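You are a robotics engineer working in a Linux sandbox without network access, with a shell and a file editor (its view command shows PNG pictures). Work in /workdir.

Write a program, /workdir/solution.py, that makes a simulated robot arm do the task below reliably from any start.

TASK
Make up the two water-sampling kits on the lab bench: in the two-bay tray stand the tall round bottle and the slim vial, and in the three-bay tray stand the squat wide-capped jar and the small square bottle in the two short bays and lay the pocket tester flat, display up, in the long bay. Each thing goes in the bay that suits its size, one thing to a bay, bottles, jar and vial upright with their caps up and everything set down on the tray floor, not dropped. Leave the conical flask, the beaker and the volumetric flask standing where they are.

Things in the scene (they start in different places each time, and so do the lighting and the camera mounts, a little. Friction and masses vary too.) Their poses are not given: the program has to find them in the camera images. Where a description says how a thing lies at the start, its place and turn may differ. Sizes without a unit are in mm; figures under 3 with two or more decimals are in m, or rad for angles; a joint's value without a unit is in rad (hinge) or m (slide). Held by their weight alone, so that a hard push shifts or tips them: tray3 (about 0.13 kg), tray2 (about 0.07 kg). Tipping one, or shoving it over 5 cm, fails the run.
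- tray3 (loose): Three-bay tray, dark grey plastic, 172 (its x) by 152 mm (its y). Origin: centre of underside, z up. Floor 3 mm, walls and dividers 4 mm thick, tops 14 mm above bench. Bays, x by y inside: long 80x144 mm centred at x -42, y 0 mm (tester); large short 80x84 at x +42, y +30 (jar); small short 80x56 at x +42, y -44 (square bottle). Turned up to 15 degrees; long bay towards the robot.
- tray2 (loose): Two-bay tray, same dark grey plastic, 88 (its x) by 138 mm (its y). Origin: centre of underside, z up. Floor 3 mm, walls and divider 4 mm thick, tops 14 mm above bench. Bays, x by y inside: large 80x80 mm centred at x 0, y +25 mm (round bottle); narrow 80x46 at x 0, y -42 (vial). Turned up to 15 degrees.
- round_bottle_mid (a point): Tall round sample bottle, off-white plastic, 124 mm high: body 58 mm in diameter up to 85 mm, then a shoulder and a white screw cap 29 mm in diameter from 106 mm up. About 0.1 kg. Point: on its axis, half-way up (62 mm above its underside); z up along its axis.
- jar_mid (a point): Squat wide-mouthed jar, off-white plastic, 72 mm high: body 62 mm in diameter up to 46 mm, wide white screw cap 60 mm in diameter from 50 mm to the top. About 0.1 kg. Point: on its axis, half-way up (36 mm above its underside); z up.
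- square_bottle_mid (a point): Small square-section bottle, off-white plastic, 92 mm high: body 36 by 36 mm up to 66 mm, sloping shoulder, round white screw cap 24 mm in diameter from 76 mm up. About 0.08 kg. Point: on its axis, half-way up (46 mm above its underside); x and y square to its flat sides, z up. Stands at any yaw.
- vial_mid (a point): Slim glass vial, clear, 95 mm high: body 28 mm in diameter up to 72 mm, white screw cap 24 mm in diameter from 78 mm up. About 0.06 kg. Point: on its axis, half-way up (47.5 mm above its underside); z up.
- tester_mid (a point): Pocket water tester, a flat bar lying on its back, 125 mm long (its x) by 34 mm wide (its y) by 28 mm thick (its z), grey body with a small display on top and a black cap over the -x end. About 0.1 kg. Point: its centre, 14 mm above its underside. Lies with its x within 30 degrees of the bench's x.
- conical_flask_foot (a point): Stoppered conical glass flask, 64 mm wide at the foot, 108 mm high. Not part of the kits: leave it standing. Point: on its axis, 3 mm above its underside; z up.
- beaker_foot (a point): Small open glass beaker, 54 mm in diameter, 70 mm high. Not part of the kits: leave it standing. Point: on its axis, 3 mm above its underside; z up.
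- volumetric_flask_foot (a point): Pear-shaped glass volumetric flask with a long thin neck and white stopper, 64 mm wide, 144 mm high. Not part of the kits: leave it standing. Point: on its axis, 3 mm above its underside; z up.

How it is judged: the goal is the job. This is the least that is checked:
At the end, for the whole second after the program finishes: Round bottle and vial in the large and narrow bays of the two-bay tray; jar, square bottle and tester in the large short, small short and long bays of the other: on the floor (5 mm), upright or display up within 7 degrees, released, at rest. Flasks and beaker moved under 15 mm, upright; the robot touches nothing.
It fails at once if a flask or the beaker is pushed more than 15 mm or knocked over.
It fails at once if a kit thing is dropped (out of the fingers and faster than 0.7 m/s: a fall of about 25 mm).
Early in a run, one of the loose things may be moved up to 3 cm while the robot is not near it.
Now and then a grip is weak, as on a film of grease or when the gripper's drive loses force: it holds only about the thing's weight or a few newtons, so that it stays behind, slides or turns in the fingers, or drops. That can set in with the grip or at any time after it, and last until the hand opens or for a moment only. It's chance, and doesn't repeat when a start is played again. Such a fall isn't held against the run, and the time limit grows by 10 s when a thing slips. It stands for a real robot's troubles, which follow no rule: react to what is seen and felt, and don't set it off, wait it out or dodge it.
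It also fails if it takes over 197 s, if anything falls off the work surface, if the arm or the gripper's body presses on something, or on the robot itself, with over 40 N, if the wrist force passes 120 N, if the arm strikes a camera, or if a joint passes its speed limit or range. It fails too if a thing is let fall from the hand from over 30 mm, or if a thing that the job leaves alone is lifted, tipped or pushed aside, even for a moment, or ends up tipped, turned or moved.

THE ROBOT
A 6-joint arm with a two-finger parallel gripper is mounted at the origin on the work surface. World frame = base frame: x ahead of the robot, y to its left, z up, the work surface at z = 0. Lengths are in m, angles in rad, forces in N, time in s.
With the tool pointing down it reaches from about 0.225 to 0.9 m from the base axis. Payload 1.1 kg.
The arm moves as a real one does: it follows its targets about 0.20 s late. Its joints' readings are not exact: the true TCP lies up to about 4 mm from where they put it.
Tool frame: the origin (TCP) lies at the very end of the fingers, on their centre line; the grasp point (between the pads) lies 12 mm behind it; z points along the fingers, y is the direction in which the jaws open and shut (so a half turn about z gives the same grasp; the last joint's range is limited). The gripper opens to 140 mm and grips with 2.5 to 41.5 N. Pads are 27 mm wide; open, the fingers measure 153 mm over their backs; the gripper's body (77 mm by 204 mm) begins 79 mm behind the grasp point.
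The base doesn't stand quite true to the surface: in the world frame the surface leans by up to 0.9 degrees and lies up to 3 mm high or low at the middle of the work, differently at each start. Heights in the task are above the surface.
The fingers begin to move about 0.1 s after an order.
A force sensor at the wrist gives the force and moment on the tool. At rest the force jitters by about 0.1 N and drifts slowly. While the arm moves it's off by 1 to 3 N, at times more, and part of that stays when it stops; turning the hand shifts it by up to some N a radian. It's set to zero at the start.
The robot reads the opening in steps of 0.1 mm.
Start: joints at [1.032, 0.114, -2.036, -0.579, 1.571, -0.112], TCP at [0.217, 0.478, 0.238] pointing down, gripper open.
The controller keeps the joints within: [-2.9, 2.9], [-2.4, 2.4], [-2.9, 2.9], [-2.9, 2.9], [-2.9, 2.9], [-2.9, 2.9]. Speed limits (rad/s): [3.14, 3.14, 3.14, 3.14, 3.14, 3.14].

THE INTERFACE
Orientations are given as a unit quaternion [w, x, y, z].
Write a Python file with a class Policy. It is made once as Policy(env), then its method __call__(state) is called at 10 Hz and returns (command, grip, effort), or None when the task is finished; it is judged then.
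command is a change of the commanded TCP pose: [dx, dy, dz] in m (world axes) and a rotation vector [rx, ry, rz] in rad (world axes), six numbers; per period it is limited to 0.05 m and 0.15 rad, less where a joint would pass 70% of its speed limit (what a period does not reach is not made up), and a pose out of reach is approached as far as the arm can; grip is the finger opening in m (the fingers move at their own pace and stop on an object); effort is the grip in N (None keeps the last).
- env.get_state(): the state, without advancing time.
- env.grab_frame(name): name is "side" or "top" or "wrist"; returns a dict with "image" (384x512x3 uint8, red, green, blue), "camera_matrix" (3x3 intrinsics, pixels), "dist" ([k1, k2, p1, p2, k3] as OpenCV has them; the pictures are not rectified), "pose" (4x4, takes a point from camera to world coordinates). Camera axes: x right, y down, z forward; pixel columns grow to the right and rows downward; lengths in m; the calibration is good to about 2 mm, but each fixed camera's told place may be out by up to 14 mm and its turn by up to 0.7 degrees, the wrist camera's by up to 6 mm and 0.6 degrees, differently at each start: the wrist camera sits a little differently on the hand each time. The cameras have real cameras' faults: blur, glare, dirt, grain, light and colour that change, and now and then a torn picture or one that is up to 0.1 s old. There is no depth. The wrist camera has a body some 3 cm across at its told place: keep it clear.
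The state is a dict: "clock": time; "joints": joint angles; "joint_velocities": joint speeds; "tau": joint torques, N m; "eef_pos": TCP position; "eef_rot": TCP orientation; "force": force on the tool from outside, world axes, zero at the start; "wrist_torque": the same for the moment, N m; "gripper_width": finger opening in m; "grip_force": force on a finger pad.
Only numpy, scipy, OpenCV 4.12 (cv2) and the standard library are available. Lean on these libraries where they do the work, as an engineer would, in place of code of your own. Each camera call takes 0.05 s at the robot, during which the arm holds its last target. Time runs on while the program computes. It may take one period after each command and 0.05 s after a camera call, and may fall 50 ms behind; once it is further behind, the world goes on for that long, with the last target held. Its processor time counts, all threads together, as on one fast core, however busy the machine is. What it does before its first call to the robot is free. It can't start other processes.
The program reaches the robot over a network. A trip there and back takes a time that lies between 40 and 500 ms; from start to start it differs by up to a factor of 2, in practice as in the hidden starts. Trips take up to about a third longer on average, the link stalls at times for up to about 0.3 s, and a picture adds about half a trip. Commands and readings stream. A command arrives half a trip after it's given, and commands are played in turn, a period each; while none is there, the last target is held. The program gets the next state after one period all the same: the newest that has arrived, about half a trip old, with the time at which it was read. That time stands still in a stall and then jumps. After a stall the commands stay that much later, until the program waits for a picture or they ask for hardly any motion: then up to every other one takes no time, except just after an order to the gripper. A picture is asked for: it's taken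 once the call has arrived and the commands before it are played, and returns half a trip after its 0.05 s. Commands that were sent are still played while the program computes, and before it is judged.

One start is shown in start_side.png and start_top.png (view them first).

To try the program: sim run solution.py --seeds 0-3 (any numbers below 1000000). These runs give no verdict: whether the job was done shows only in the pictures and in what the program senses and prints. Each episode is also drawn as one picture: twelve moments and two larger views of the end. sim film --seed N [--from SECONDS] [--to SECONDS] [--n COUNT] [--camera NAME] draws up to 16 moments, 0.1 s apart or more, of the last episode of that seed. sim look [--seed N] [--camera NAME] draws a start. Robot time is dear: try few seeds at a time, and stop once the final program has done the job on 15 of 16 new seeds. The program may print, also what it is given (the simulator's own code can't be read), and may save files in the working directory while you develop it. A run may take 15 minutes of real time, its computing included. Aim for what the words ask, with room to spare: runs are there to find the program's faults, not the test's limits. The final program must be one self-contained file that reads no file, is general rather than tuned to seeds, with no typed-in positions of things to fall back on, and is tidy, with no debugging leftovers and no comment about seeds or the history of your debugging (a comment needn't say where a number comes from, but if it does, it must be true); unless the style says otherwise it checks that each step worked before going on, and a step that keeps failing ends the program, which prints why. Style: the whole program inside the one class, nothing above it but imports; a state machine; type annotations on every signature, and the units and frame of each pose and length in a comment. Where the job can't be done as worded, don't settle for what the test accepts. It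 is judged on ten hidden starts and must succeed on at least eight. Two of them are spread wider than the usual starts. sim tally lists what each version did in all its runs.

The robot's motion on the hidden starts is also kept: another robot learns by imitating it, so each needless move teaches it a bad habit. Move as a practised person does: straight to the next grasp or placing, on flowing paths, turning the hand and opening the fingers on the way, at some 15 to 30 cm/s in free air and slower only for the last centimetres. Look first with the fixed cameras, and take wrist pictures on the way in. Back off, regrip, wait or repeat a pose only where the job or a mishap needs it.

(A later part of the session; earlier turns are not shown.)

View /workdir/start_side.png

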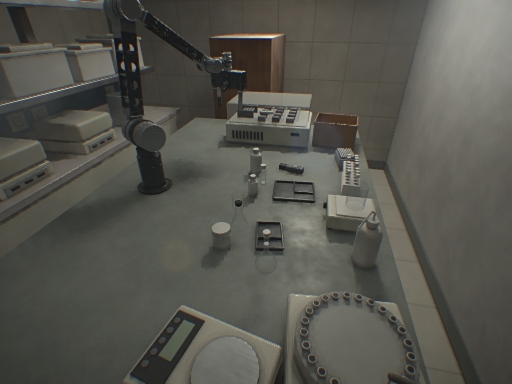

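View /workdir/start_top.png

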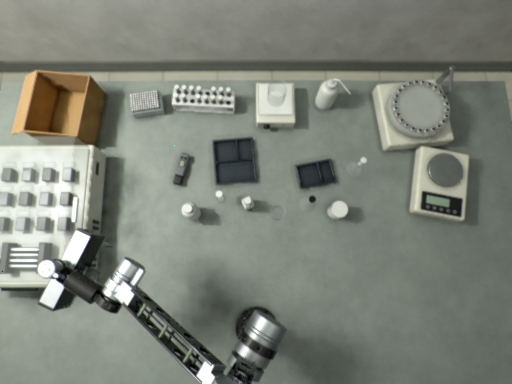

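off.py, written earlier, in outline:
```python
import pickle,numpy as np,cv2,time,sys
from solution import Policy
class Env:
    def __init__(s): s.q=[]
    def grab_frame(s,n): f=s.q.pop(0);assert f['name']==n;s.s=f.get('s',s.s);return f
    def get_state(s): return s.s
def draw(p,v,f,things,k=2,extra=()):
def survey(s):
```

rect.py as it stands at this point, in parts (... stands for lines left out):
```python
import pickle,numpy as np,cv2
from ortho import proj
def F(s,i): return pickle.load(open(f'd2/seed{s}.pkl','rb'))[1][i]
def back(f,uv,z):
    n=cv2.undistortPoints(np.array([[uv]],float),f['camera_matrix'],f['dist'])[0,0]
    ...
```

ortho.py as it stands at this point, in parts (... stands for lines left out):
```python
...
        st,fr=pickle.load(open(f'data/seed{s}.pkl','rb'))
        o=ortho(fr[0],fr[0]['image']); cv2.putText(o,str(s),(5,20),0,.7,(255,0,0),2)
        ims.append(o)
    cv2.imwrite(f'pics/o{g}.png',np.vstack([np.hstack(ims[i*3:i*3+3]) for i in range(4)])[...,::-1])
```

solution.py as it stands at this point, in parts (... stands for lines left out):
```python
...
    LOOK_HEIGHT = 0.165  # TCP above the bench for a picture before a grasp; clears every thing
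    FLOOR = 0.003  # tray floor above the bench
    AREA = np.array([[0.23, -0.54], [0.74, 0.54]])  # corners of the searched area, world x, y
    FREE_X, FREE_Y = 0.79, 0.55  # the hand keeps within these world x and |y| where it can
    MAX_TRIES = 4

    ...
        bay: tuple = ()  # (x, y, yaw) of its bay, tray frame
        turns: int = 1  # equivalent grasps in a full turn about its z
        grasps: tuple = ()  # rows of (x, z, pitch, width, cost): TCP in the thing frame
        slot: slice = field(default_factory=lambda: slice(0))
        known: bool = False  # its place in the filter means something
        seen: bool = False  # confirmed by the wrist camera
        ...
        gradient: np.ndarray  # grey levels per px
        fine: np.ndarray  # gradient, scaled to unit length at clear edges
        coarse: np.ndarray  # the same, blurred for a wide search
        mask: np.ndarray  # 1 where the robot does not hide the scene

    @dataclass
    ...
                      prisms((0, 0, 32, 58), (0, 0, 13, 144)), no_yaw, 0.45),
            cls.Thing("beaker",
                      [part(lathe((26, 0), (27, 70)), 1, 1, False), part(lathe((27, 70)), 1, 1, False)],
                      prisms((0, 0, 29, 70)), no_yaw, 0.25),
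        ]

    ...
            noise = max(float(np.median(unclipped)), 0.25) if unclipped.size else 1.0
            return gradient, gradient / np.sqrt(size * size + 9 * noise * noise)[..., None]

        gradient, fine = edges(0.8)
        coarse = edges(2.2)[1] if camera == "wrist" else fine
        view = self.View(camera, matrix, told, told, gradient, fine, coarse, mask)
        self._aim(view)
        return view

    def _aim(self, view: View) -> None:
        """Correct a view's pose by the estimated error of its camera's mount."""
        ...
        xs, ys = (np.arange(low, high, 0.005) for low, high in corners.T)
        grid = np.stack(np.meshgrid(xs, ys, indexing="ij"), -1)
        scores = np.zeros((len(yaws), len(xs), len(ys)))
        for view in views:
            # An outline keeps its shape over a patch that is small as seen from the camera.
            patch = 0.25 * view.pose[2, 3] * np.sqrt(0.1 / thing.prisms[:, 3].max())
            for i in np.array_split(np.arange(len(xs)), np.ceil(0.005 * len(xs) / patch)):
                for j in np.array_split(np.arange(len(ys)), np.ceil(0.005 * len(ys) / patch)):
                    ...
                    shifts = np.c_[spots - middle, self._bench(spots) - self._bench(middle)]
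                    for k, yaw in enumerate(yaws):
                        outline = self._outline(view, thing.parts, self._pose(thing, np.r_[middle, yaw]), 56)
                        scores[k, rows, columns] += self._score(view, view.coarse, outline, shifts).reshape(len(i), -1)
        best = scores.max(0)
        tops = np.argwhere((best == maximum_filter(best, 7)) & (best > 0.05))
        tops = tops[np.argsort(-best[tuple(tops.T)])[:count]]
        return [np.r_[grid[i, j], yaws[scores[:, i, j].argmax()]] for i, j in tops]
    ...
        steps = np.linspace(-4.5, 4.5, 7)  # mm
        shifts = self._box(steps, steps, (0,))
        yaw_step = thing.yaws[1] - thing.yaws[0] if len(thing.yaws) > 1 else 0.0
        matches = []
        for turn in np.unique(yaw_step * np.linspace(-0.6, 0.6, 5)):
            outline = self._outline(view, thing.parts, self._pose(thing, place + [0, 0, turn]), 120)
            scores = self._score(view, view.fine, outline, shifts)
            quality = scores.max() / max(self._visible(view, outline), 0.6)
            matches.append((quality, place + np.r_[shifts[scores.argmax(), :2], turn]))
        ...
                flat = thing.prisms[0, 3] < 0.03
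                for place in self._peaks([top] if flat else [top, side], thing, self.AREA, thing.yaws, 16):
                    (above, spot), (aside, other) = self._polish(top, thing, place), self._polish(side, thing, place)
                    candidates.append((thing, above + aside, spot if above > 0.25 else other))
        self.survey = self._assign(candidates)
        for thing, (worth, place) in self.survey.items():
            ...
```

```bash
cd /workdir; python3 - <<'E'
s=open('solution.py').read()
s=s.replace('''        gradient, fine = edges(0.8)
        coarse = edges(2.2)[1] if camera == "wrist" else fine
        view = self.View(camera, matrix, told, told, gradient, fine, coarse, mask)
''','''        gradient, fine = edges(0.8)
        coarse = edges(2.0)[1] if camera == "wrist" else fine
        contrast = cv2.dilate(cv2.magnitude(gradient[..., 0], gradient[..., 1]), np.ones((5, 5))) / (cv2.blur(grey, (9, 9)) + 10)
        faint = 1 / (1 + np.square(np.square(contrast / 0.06)))
        view = self.View(camera, matrix, told, told, gradient, fine, coarse, faint[..., None], mask)
''')
s=s.replace('''        mask: np.ndarray  # 1''','''        faint: np.ndarray  # 1 away from edges too strong for clear glass
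        mask: np.ndarray  # 1''')
s=s.replace('''        for view in views:
            # An''','''        for view in views:
            edges = view.coarse * view.faint if thing.clear else view.coarse
            # An''')
s=s.replace("self._score(view, view.coarse, outline, shifts).reshape","self._score(view, edges, outline, shifts).reshape")
s=s.replace('''        matches = []
        for turn''','''        edges, matches = view.fine * view.faint if thing.clear else view.fine, []
        for turn''').replace("scores = self._score(view, view.fine, outline, shifts)","scores = self._score(view, edges, outline, shifts)")
s=s.replace('''        slot: slice = field''','''        clear: bool = False  # all glass, with faint edges only
        slot: slice = field''').replace("no_yaw, 0.25),","no_yaw, 0.25, clear=True),")
s=s.replace("best = scores.max(0)\n","best = scores.max(0) * (np.linalg.norm(grid, axis=-1) < self.REACH)\n")
s=s.replace("    FREE_X, FREE_Y","    REACH = 0.82  # things are looked for within this distance of the base\n    FREE_X, FREE_Y")
s=s.replace("(thing, above + aside, spot","(thing, (above + aside) * (0.5 if thing.clear else 1), spot")
open('solution.py','w').write(s)
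E
cat > off2.py <<'E'
from off import *
def job(s):
    p,e,top,side,fr,t=survey(s)
    txt='%2d %.1fs '%(s,t)+' '.join('%s %.2f'%(k.name[:4],w) for k,(w,_) in p.survey.items())+'\n'
    log,fr=pickle.load(open(f'd2/seed{s}.pkl','rb'));ims=[]
    for f in fr[5:9]:
        e.q=[f];t=time.time();old=p.mean.copy();v=p._view('wrist');found=p._find_from_near(v)
        txt+='   %.2fs bench %s cam %s\n'%(time.time()-t,p.mean[:3]*1e3,p.mean[3:9]*[1e3,1e3,1e3,57,57,57])
        txt+='       '+' | '.join('%s%s %s %s'%(n[:4],'*' if p.things[n] in found else '',','.join('%.2f'%q for q in sorted([q for q,_ in m])[::-1][:3]),np.round((p.mean-old)[p.things[n].slot][:2]*1e3).astype(int) if p.things[n] in found else '') for n,m in p.trace.items() if m)+'\n'
        ims.append(draw(p,v,f,found,1))
    return txt,np.hstack(ims)
if __name__=='__main__':
    from multiprocessing import Pool
    r=Pool(4).map(job,[0,1,2,4,6,9,11,13,14,18,21,23])
    for t,_ in r: print(t,end='')
    for g in range(3): cv2.imwrite(f'pics/o{g}.png',np.vstack([x[1] for x in r[g*4:g*4+4]])[...,::-1])
E
export OMP_NUM_THREADS=1 OPENBLAS_NUM_THREADS=1; python3 off2.py
```

View /workdir/pics/o0.png

View /workdir/pics/o1.png

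View /workdir/pics/o2.png

```text
 0 1.4s thre 1.93 two- 2.30 test 0.97 roun 1.09 jar 1.40 squa 0.80 vial 0.92 coni 1.45 volu 1.14 beak 0.17
   0.16s bench [-0.778 -2.18  -3.34 ] cam [-1.582 -1.838 -0.488  0.079  0.232  0.247]
       thre* 0.89,0.34 [-8 -2] | test* 0.58,0.34 [-11   4] | roun 0.41,0.40,0.31  | jar 0.47,0.28,0.23  | squa* 0.60,0.22 [-11  -3] | vial* 0.60,0.17 [-11  -4] | coni 0.46,0.36,0.29  | volu 0.40,0.32,0.25  | beak 0.16,0.14,0.12 
   0.09s bench [  2.234  -6.263 -13.639] cam [-1.545 -1.33  -0.588  0.258  0.215  0.229]
       thre* 0.66,0.27 [2 1] | two-* 0.76,0.31 [-4 11] | roun* 0.54,0.17 [-8  1] | jar* 0.77,0.14 [-5  3] | vial* 0.68,0.29 [13 21] | coni* 0.80,0.14 [-4  5] | volu 0.34,0.28,0.26  | beak 0.31,0.24,0.15 
   0.04s bench [  1.848 -11.477  -7.018] cam [-1.775 -1.114 -0.63   0.323  0.261  0.171]
       two-* 0.70,0.40 [ 4 -3] | roun 0.32,0.17  | jar* 0.67,0.23 [3 0] | volu* 0.50,0.11 [1 7] | beak* 0.32,0.07 [-1  7]
   0.03s bench [  0.655 -11.101  -2.545] cam [-1.962 -0.91  -0.662  0.39   0.308  0.15 ]
       two-* 0.77 [-1 -1] | roun* 0.55,0.27 [0 2] | jar* 0.68,0.20 [-2 -1] | beak* 0.33,0.10 [-2 -1]
 1 1.4s thre 2.08 two- 1.83 test 0.97 roun 1.03 jar 1.49 squa 1.20 vial 1.44 coni 1.47 volu 1.32 beak 0.22
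   0.18s bench [ 0.423 -0.383 -4.68 ] cam [ 4.476 -0.691 -0.964  0.111  0.07   0.067]
       two-* 0.77,0.25 [-1  1] | test* 0.48,0.28 [-2  0] | roun 0.63,0.08  | jar* 0.73,0.24,0.22 [148 563] | squa 0.38,0.31,0.24  | vial* 0.74 [-2  2] | volu 0.47,0.39,0.30  | beak 0.19,0.15,0.12 
   0.18s bench [-1.104 -8.133  3.735] cam [ 4.064 -0.037 -1.094  0.338  0.18   0.038]
       thre* 0.72 [2 3] | two-* 0.54,0.20 [-2  0] | test* 0.58,0.25 [4 2] | roun 0.37,0.23,0.22  | squa 0.38,0.36,0.34  | vial* 0.78,0.20 [2 2] | coni* 0.80,0.29 [-2  3] | volu 0.40,0.27,0.26  | beak 0.15,0.13,0.12 
   0.09s bench [-1.565 -7.73   4.068] cam [ 3.895  0.457 -1.21   0.505  0.214 -0.006]
       thre* 0.65 [4 1] | two-* 0.45,0.26 [  3 -11] | roun 0.32,0.31,0.25  | squa* 0.69,0.16 [-5  1] | coni* 0.69,0.17 [3 1] | volu* 0.78,0.14 [ 0 -1] | beak 0.21,0.16,0.15 
   0.10s bench [-0.193 -6.311  6.069] cam [ 3.759  0.847 -1.281  0.641  0.25  -0.014]
       thre* 0.62,0.23 [-1 -2] | two-* 0.51,0.33 [ 4 -1] | roun 0.44,0.27,0.26  | squa* 0.67,0.22 [-1 -1] | coni* 0.80,0.15 [-1 -1] | beak 0.12,0.09,0.07 
 2 1.4s thre 1.77 two- 1.98 test 1.11 roun 1.13 jar 1.39 squa 0.93 vial 1.52 coni 1.50 volu 0.59 beak 0.12
   0.11s bench [-0.974 -0.155 -3.782] cam [-0.172 -2.269 -3.138  0.102 -0.118 -0.319]
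       thre* 0.72,0.24 [-21  -5] | roun 0.66,0.26,0.22  | jar* 0.92,0.17 [-9 15] | squa* 0.74,0.26 [-21 -12] | vial 0.66,0.45,0.28  | volu* 0.72,0.09 [-19 -12] | beak 0.42,0.20,0.17 
   0.09s bench [ 0.362 -0.305 -0.934] cam [-1.013 -1.983 -3.102  0.188  0.09  -0.419]
       thre* 0.58,0.24 [3 2] | two-* 0.58,0.48 [-18  -9] | roun* 0.58,0.14 [-14  -1] | jar* 0.75,0.23 [1 4] | squa* 0.57,0.32 [2 4] | vial 0.45,0.30,0.28  | coni* 0.80,0.14 [-14  -2] | beak 0.28,0.17,0.17 
   0.07s bench [-0.57   1.641  2.284] cam [-1.138 -1.761 -3.176  0.254  0.107 -0.469]
       thre* 0.58,0.33 [ -3 -24] | two-* 0.70,0.32 [4 8] | test* 0.47,0.22 [-17  -3] | roun* 0.64,0.18 [ 2 -2] | vial* 0.81,0.20 [-13  -7] | coni* 0.52,0.13 [ 2 -2] | beak 0.19,0.15,0.15 
   0.07s bench [-1.092  1.592  5.891] cam [-1.123 -1.582 -3.236  0.313  0.097 -0.482]
       thre* 0.63,0.24 [ 3 24] | two-* 0.69 [-2 -1] | roun* 0.71,0.18 [-1  0] | vial* 0.78,0.15 [-2  1] | coni* 0.74,0.07 [-2  1] | beak 0.21,0.21,0.13 
 4 1.4s thre 2.17 two- 2.35 test 0.83 roun 1.27 jar 1.49 squa 1.03 vial 1.37 coni 1.34 volu 0.94 beak 0.13
   0.19s bench [-1.47  -8.747 -1.463] cam [-0.092  4.034 -5.282  0.065  0.199  0.203]
       thre* 0.81,0.15 [3 1] | two-* 0.47 [ 4 12] | roun 0.23,0.19,0.18  | jar 0.24,0.24,0.22  | squa 0.43,0.24,0.20  | vial* 0.71,0.17,0.15 [102 526] | coni* 0.87,0.13 [-3 -1] | volu 0.71,0.07  | beak 0.35,0.23,0.10 
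   0.14s bench [-0.911 -4.863 -0.236] cam [-0.573  4.59  -5.337  0.249  0.318  0.147]
       thre* 0.75,0.25 [2 4] | two-* 0.65,0.35 [-8  7] | test* 0.57,0.25 [ 0 -4] | roun 0.22,0.22,0.21  | jar* 0.55,0.55,0.35 [-2 -5] | squa* 0.66,0.17 [-2 -6] | volu 0.31,0.27,0.27  | beak 0.24,0.14,0.12 
   0.10s bench [-0.411 -4.825 -4.61 ] cam [-0.419  4.972 -5.441  0.379  0.268  0.13 ]
       two-* 0.53,0.47 [  2 -21] | test* 0.48,0.22 [4 5] | roun* 0.70,0.12 [ 2 -4] | jar 0.34,0.25  | squa* 0.64,0.19 [2 7] | volu 0.41,0.35,0.29  | beak 0.15,0.15,0.14 
   0.10s bench [-0.081 -7.075 -2.078] cam [-0.358  4.906 -5.44   0.356  0.249  0.128]
       two-* 0.65,0.42 [-1 18] | test* 0.51,0.18 [-1  0] | jar* 0.66,0.17 [-1  2] | squa 0.38,0.19  | volu 0.38,0.35,0.25  | beak 0.16,0.09,0.09 
 6 1.3s thre 1.88 two- 2.06 test 1.07 roun 0.85 jar 1.40 squa 0.90 vial 1.41 coni 1.34 volu 1.08 beak 0.12
   0.12s bench [-1.23  -3.483 -3.783] cam [-1.49   0.653  2.848  0.192  0.131  0.143]
       thre* 0.75 [-5 -5] | test* 0.56,0.23 [-4 -5] | roun* 0.69,0.09 [-6 -9] | jar 0.35,0.30,0.23  | squa* 0.64,0.16 [-8 -6] | vial 0.41,0.30,0.28  | volu 0.45,0.29,0.25  | beak 0.15,0.07,0.07 
   0.10s bench [-0.627 -5.131  3.397] cam [-2.307  1.225  2.831  0.385  0.343  0.056]
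       thre* 0.60,0.24 [3 3] | two-* 0.51,0.20 [-7 -4] | test* 0.51,0.25 [3 3] | jar* 0.78,0.21 [-5 -4] | vial 0.27,0.26,0.24  | coni* 0.81,0.24 [-7 -1] | volu 0.20,0.16,0.16  | beak 0.08,0.06,0.05 
   0.05s bench [-0.139 -7.081  2.683] cam [-2.534  1.611  2.768  0.518  0.395  0.014]
       two-* 0.54,0.25 [3 2] | jar* 0.66,0.35 [4 2] | vial* 0.67,0.19 [-7 -4] | volu* 0.70,0.09 [-6 -3] | beak 0.17,0.13,0.13 
   0.05s bench [-0.585 -8.303  3.49 ] cam [-2.482  1.532  2.766  0.486  0.375  0.003]
       two-* 0.58,0.32 [-1 -1] | jar* 0.59,0.28 [-2  0] | vial* 0.57,0.12 [-2 -1] | beak 0.18,0.11,0.06 
 9 1.3s thre 1.73 two- 1.67 test 1.02 roun 1.19 jar 1.09 squa 0.94 vial 0.52 coni 1.07 volu 0.57 beak 0.19
   0.19s bench [-1.129 -1.015 -4.958] cam [-1.707  1.14   0.293 -0.03  -0.072 -0.076]
       two-* 0.80 [-4  3] | roun 0.23,0.18,0.17  | jar 0.24,0.21,0.20  | squa 0.39,0.39,0.32  | vial* 0.78,0.24 [-16  14] | coni* 0.83,0.15 [-6 -1] | volu* 0.70,0.48,0.20 [117 680] | beak 0.43,0.24,0.21 
   0.13s bench [-1.598 -2.546 -1.01 ] cam [-2.051  1.444  0.253  0.066  0.009 -0.134]
       thre* 0.79,0.31 [-5  2] | two-* 0.55,0.31 [  6 -12] | roun 0.41,0.32,0.25  | jar* 0.86,0.13 [-6  0] | squa 0.35,0.32,0.30  | vial* 0.61,0.17 [2 1] | coni* 0.52,0.19 [3 1] | beak 0.23,0.18,0.18 
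   0.10s bench [-1.728 -1.849  0.526] cam [-2.291  1.687  0.213  0.143  0.061 -0.184]
       thre* 0.67,0.30 [3 1] | two-* 0.49,0.32 [-3 -8] | test* 0.68,0.25 [-4  1] | roun 0.42,0.42,0.30  | jar* 0.65,0.21 [3 1] | squa* 0.71,0.21 [-5  1] | beak 0.11,0.11,0.11 
   0.11s bench [ 0.829 -1.639  1.498] cam [-2.154  1.457  0.247  0.064  0.025 -0.173]
       thre 0.38,0.27  | two-* 0.46,0.35 [3 0] | test* 0.46,0.26 [-1 -1] | roun 0.51,0.28,0.21  | jar* 0.80,0.16 [-1 -1] | squa* 0.69,0.23 [-1 -1] | beak 0.12,0.09,0.09 
11 1.3s thre 2.23 two- 2.43 test 0.74 roun 0.87 jar 1.20 squa 0.49 vial 0.65 coni 1.51 volu 0.63 beak 0.19
   0.14s bench [ -3.013  -4.673 -11.543] cam [-0.935 -2.366 -4.243  0.041 -0.218 -0.264]
       thre* 0.79,0.28 [ 6 -9] | test* 0.46,0.27 [ 7 -6] | roun 0.23,0.23,0.18  | jar 0.23,0.23,0.21  | squa* 0.56,0.20 [ 9 -8] | vial 0.42,0.37,0.31  | volu 0.38,0.33,0.28  | beak 0.13,0.11,0.10 
   0.12s bench [-2.811 -3.773 -8.488] cam [-1.288 -2.014 -4.293  0.155 -0.135 -0.317]
       thre* 0.78,0.32 [2 4] | two-* 0.73 [ 5 -5] | roun 0.22,0.19,0.19  | jar 0.31,0.26,0.26  | squa* 0.58,0.17 [1 4] | vial* 0.79,0.23 [10 -6] | coni* 0.83,0.09 [ 3 -5] | volu 0.37,0.35,0.33  | beak* 0.27,0.26,0.09 [ 38 805]
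   0.06s bench [-3.675 -2.274 -3.578] cam [-1.294 -1.817 -4.374  0.216 -0.145 -0.346]
       two-* 0.77,0.44 [3 2] | roun* 0.79,0.18 [  6 -29] | jar* 0.83,0.09 [-1 -7] | vial* 0.81,0.15 [2 2] | coni* 0.76,0.30 [2 1] | volu* 0.69,0.40,0.23 [ -13 -553]
   0.03s bench [-3.948 -3.65  -2.68 ] cam [-1.219 -1.934 -4.369  0.174 -0.169 -0.352]
       two-* 0.77,0.58 [-1  0] | roun* 0.70,0.16 [-1 -1] | coni* 0.72,0.12 [-2  0]
13 1.3s thre 1.85 two- 1.85 test 1.05 roun 1.03 jar 1.25 squa 1.03 vial 0.92 coni 1.41 volu 0.99 beak 0.18
   0.18s bench [-1.647 -4.785 -5.941] cam [-2.524  0.818  1.415 -0.011 -0.071 -0.229]
       two-* 0.74,0.33 [-10 -10] | test* 0.72,0.36 [ -9 -12] | roun 0.46,0.28,0.26  | jar* 0.90,0.10 [-12 -10] | squa 0.44,0.28,0.28  | vial* 0.79,0.31 [-11 -10] | volu 0.52,0.25,0.24  | beak 0.22,0.19,0.15 
   0.11s bench [-1.607 -3.682  1.301] cam [-3.528  1.484  1.411  0.21   0.189 -0.332]
       thre* 0.86,0.23 [-7 -3] | two-* 0.78,0.48 [3 2] | roun* 0.48,0.21,0.21 [-11  -7] | squa* 0.65,0.27 [-12  -8] | vial* 0.67,0.19 [3 2] | volu 0.31,0.23,0.22  | beak 0.19,0.11,0.11 
   0.06s bench [-0.633 -9.66   1.847] cam [-3.7    1.576  1.414  0.236  0.228 -0.366]
       thre* 0.68,0.32 [ 1 -4] | roun* 0.48,0.16 [3 0] | squa* 0.53,0.15 [2 0] | coni* 0.84,0.16 [-6 -5] | volu* 0.65,0.13 [-8 -4] | beak 0.26,0.23,0.14 
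   0.07s bench [ -1.227 -10.925   2.013] cam [-3.573  1.614  1.361  0.244  0.181 -0.387]
       thre* 0.52,0.28 [-5  4] | roun* 0.68,0.25 [-3  1] | squa* 0.51,0.19 [-2  1] | coni* 0.74,0.09 [-2  0] | beak 0.12,0.11,0.11 
14 1.3s thre 1.95 two- 2.05 test 0.91 roun 1.09 jar 1.50 squa 1.01 vial 1.08 coni 1.06 volu 1.04 beak 0.19
   0.15s bench [-1.271 -0.735 -3.398] cam [-0.8   -1.224 -0.992 -0.019  0.058  0.001]
       two-* 0.41 [-7 21] | test* 0.53,0.23 [-1  2] | roun 0.22,0.16,0.16  | jar 0.30,0.17,0.14  | squa* 0.65,0.16 [-4  1] | vial 0.44,0.26,0.25  | coni* 0.82,0.22 [3 6] | volu 0.39,0.35,0.31  | beak 0.18,0.13,0.10 
   0.13s bench [-1.567 -0.597  0.7  ] cam [-1.323 -0.91  -1.023  0.076  0.181 -0.083]
       thre* 0.60,0.31 [-9 14] | two-* 0.77,0.38 [  6 -15] | test 0.38,0.28  | roun* 0.69,0.22 [-10   3] | jar 0.50,0.37,0.30  | vial 0.28,0.27,0.23  | coni* 0.65,0.17 [4 2] | volu 0.26,0.26,0.25  | beak 0.20,0.19,0.16 
   0.09s bench [-2.067 -9.253 -5.331] cam [-1.318 -0.91  -1.07   0.064  0.156 -0.145]
       thre* 0.54,0.19 [ -1 -10] | two-* 0.50,0.31 [ 4 -2] | roun* 0.77,0.18 [4 2] | jar* 0.72,0.23 [-7  7] | vial 0.33,0.29,0.26  | volu* 0.66,0.10 [-8  3] | beak 0.23,0.13,0.08 
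   0.07s bench [ -2.046 -11.258  -4.386] cam [-1.424 -0.981 -1.039  0.035  0.182 -0.16 ]
       thre* 0.58,0.20 [-1 -2] | two-* 0.50,0.35 [  0 -12] | roun* 0.70,0.21 [-1 -1] | vial* 0.72,0.25 [-8  3] | beak 0.11,0.10,0.07 
18 1.2s thre 1.97 two- 2.03 test 0.68 roun 0.55 jar 1.26 squa 0.67 vial 1.20 coni 1.45 volu 0.98 beak 0.19
   0.54s bench [ 0.199  1.524 -1.941] cam [ 0.041 -2.854  1.78   0.021 -0.116 -0.272]
       two-* 0.44 [-12  -1] | test* 0.62,0.31,0.28 [  1 220] | roun* 0.78,0.14 [  0 -29] | jar 0.78,0.30,0.25  | squa* 0.58,0.35 [-57  44] | vial 0.55,0.38,0.30  | coni 0.48,0.36,0.34  | volu 0.51,0.42,0.33  | beak* 0.27,0.22,0.18 [ 22 116]
   0.09s bench [ 1.621 -0.873 -1.15 ] cam [-0.839 -2.45   1.786  0.149  0.1   -0.394]
       thre* 0.57,0.22 [-4 -7] | two-* 0.53,0.25 [  3 -24] | roun* 0.51,0.19 [4 3] | jar* 0.75,0.30 [ -9 -12] | squa 0.27,0.26  | vial 0.34,0.32,0.29  | coni* 0.79,0.15 [ -4 -11] | volu 0.33,0.30,0.25  | beak 0.10,0.06 
   0.04s bench [ 0.888 -6.103 -1.818] cam [-0.779 -2.55   1.77   0.104  0.067 -0.434]
       thre* 0.45,0.20 [ 2 -2] | two-* 0.49,0.24 [ 2 -3] | jar* 0.91,0.09 [ 3 -1] | vial* 0.77,0.25 [ -6 -15] | volu* 0.74,0.21 [ -5 -17]
   0.04s bench [-0.618 -5.84  -1.287] cam [-0.925 -2.62   1.797  0.074  0.101 -0.456]
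       thre* 0.41 [-5 -1] | two-* 0.45,0.23 [-2  0] | jar* 0.89,0.09 [-2 -1] | vial* 0.78,0.18 [-2 -1]
21 1.3s thre 1.92 two- 2.28 test 0.85 roun 1.01 jar 1.08 squa 0.86 vial 1.11 coni 1.36 volu 1.08 beak 0.12
   0.09s bench [-1.355  0.523 -3.22 ] cam [ 0.419  2.959  0.978 -0.02  -0.108 -0.098]
       thre* 0.78 [-12   4] | roun* 0.72,0.37 [-10  -8] | jar 0.65,0.44,0.21  | squa* 0.66,0.16 [-12  -4] | vial* 0.88,0.47,0.36 [ 36 483] | volu 0.68,0.07  | beak 0.35,0.16,0.13 
   0.09s bench [-1.227 -1.181  1.41 ] cam [ 0.221  3.017  0.986 -0.003 -0.059 -0.123]
       thre* 0.54,0.23 [ 5 -9] | two-* 0.76,0.33 [-12   3] | jar 0.34,0.31,0.30  | squa* 0.59,0.17 [1 2] | vial 0.17,0.10  | volu 0.28,0.28,0.22  | beak 0.15,0.12,0.10 
   0.10s bench [-1.396 -4.127  2.68 ] cam [ 0.024  2.861  1.036 -0.066 -0.012 -0.155]
       thre* 0.49,0.20 [ 0 -5] | two-* 0.59,0.46 [ 0 -5] | test* 0.68,0.30 [10  4] | jar 0.42,0.23,0.19  | coni* 0.84,0.15 [-10   9] | volu 0.44,0.33,0.31  | beak 0.24,0.19,0.19 
   0.10s bench [ -0.91  -12.689  -1.886] cam [ 0.613  3.211  0.862  0.06  -0.182 -0.141]
       thre* 0.53,0.19 [-1  1] | two-* 0.78,0.43 [1 7] | jar 0.32,0.27,0.27  | coni* 0.79,0.19 [ 0 -1] | volu 0.30,0.26,0.26  | beak 0.20,0.19,0.13 
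23 1.3s thre 1.93 two- 2.15 test 0.83 roun 1.20 jar 1.33 squa 1.11 vial 1.44 coni 1.01 volu 1.04 beak 0.16
   0.15s bench [ 0.036 -2.437  3.926] cam [ 0.198 -0.877  3.206  0.127 -0.127 -0.242]
       thre* 0.44,0.27 [-2 17] | roun 0.39,0.31,0.29  | jar* 0.85,0.18 [-5  1] | squa 0.44,0.32,0.32  | vial* 0.72,0.32 [-4  3] | coni* 0.82,0.44 [-4  7] | volu* 0.71,0.07 [-2  4] | beak 0.24,0.15,0.12 
   0.09s bench [  2.765 -24.082  10.025] cam [ 0.208 -0.44   3.128  0.283 -0.133 -0.253]
       thre* 0.68,0.15 [ 1 -7] | two-* 0.77,0.28 [-2  6] | test* 0.86,0.39 [-4  4] | roun 0.26,0.26,0.23  | jar* 0.68,0.24 [4 3] | squa* 0.56,0.16 [-14  -3] | vial* 0.71,0.25 [4 2] | coni 0.32,0.15  | beak 0.28,0.24,0.14 
   0.07s bench [  3.227 -33.363   2.586] cam [ 0.074 -0.338  3.099  0.311 -0.115 -0.311]
       thre* 0.62,0.25 [  6 -14] | two-* 0.54,0.30 [5 0] | test* 0.57,0.36 [5 4] | roun* 0.74,0.17 [-1 11] | squa* 0.57,0.17 [4 1] | beak 0.25,0.18,0.15 
   0.05s bench [  5.741 -31.85    0.807] cam [-0.037 -0.452  3.141  0.269 -0.086 -0.32 ]
       thre* 0.56,0.17 [-5  9] | two-* 0.76,0.38 [-1  4] | test* 0.72,0.32 [-1  1] | beak* 0.36,0.08 [-4 18]
```

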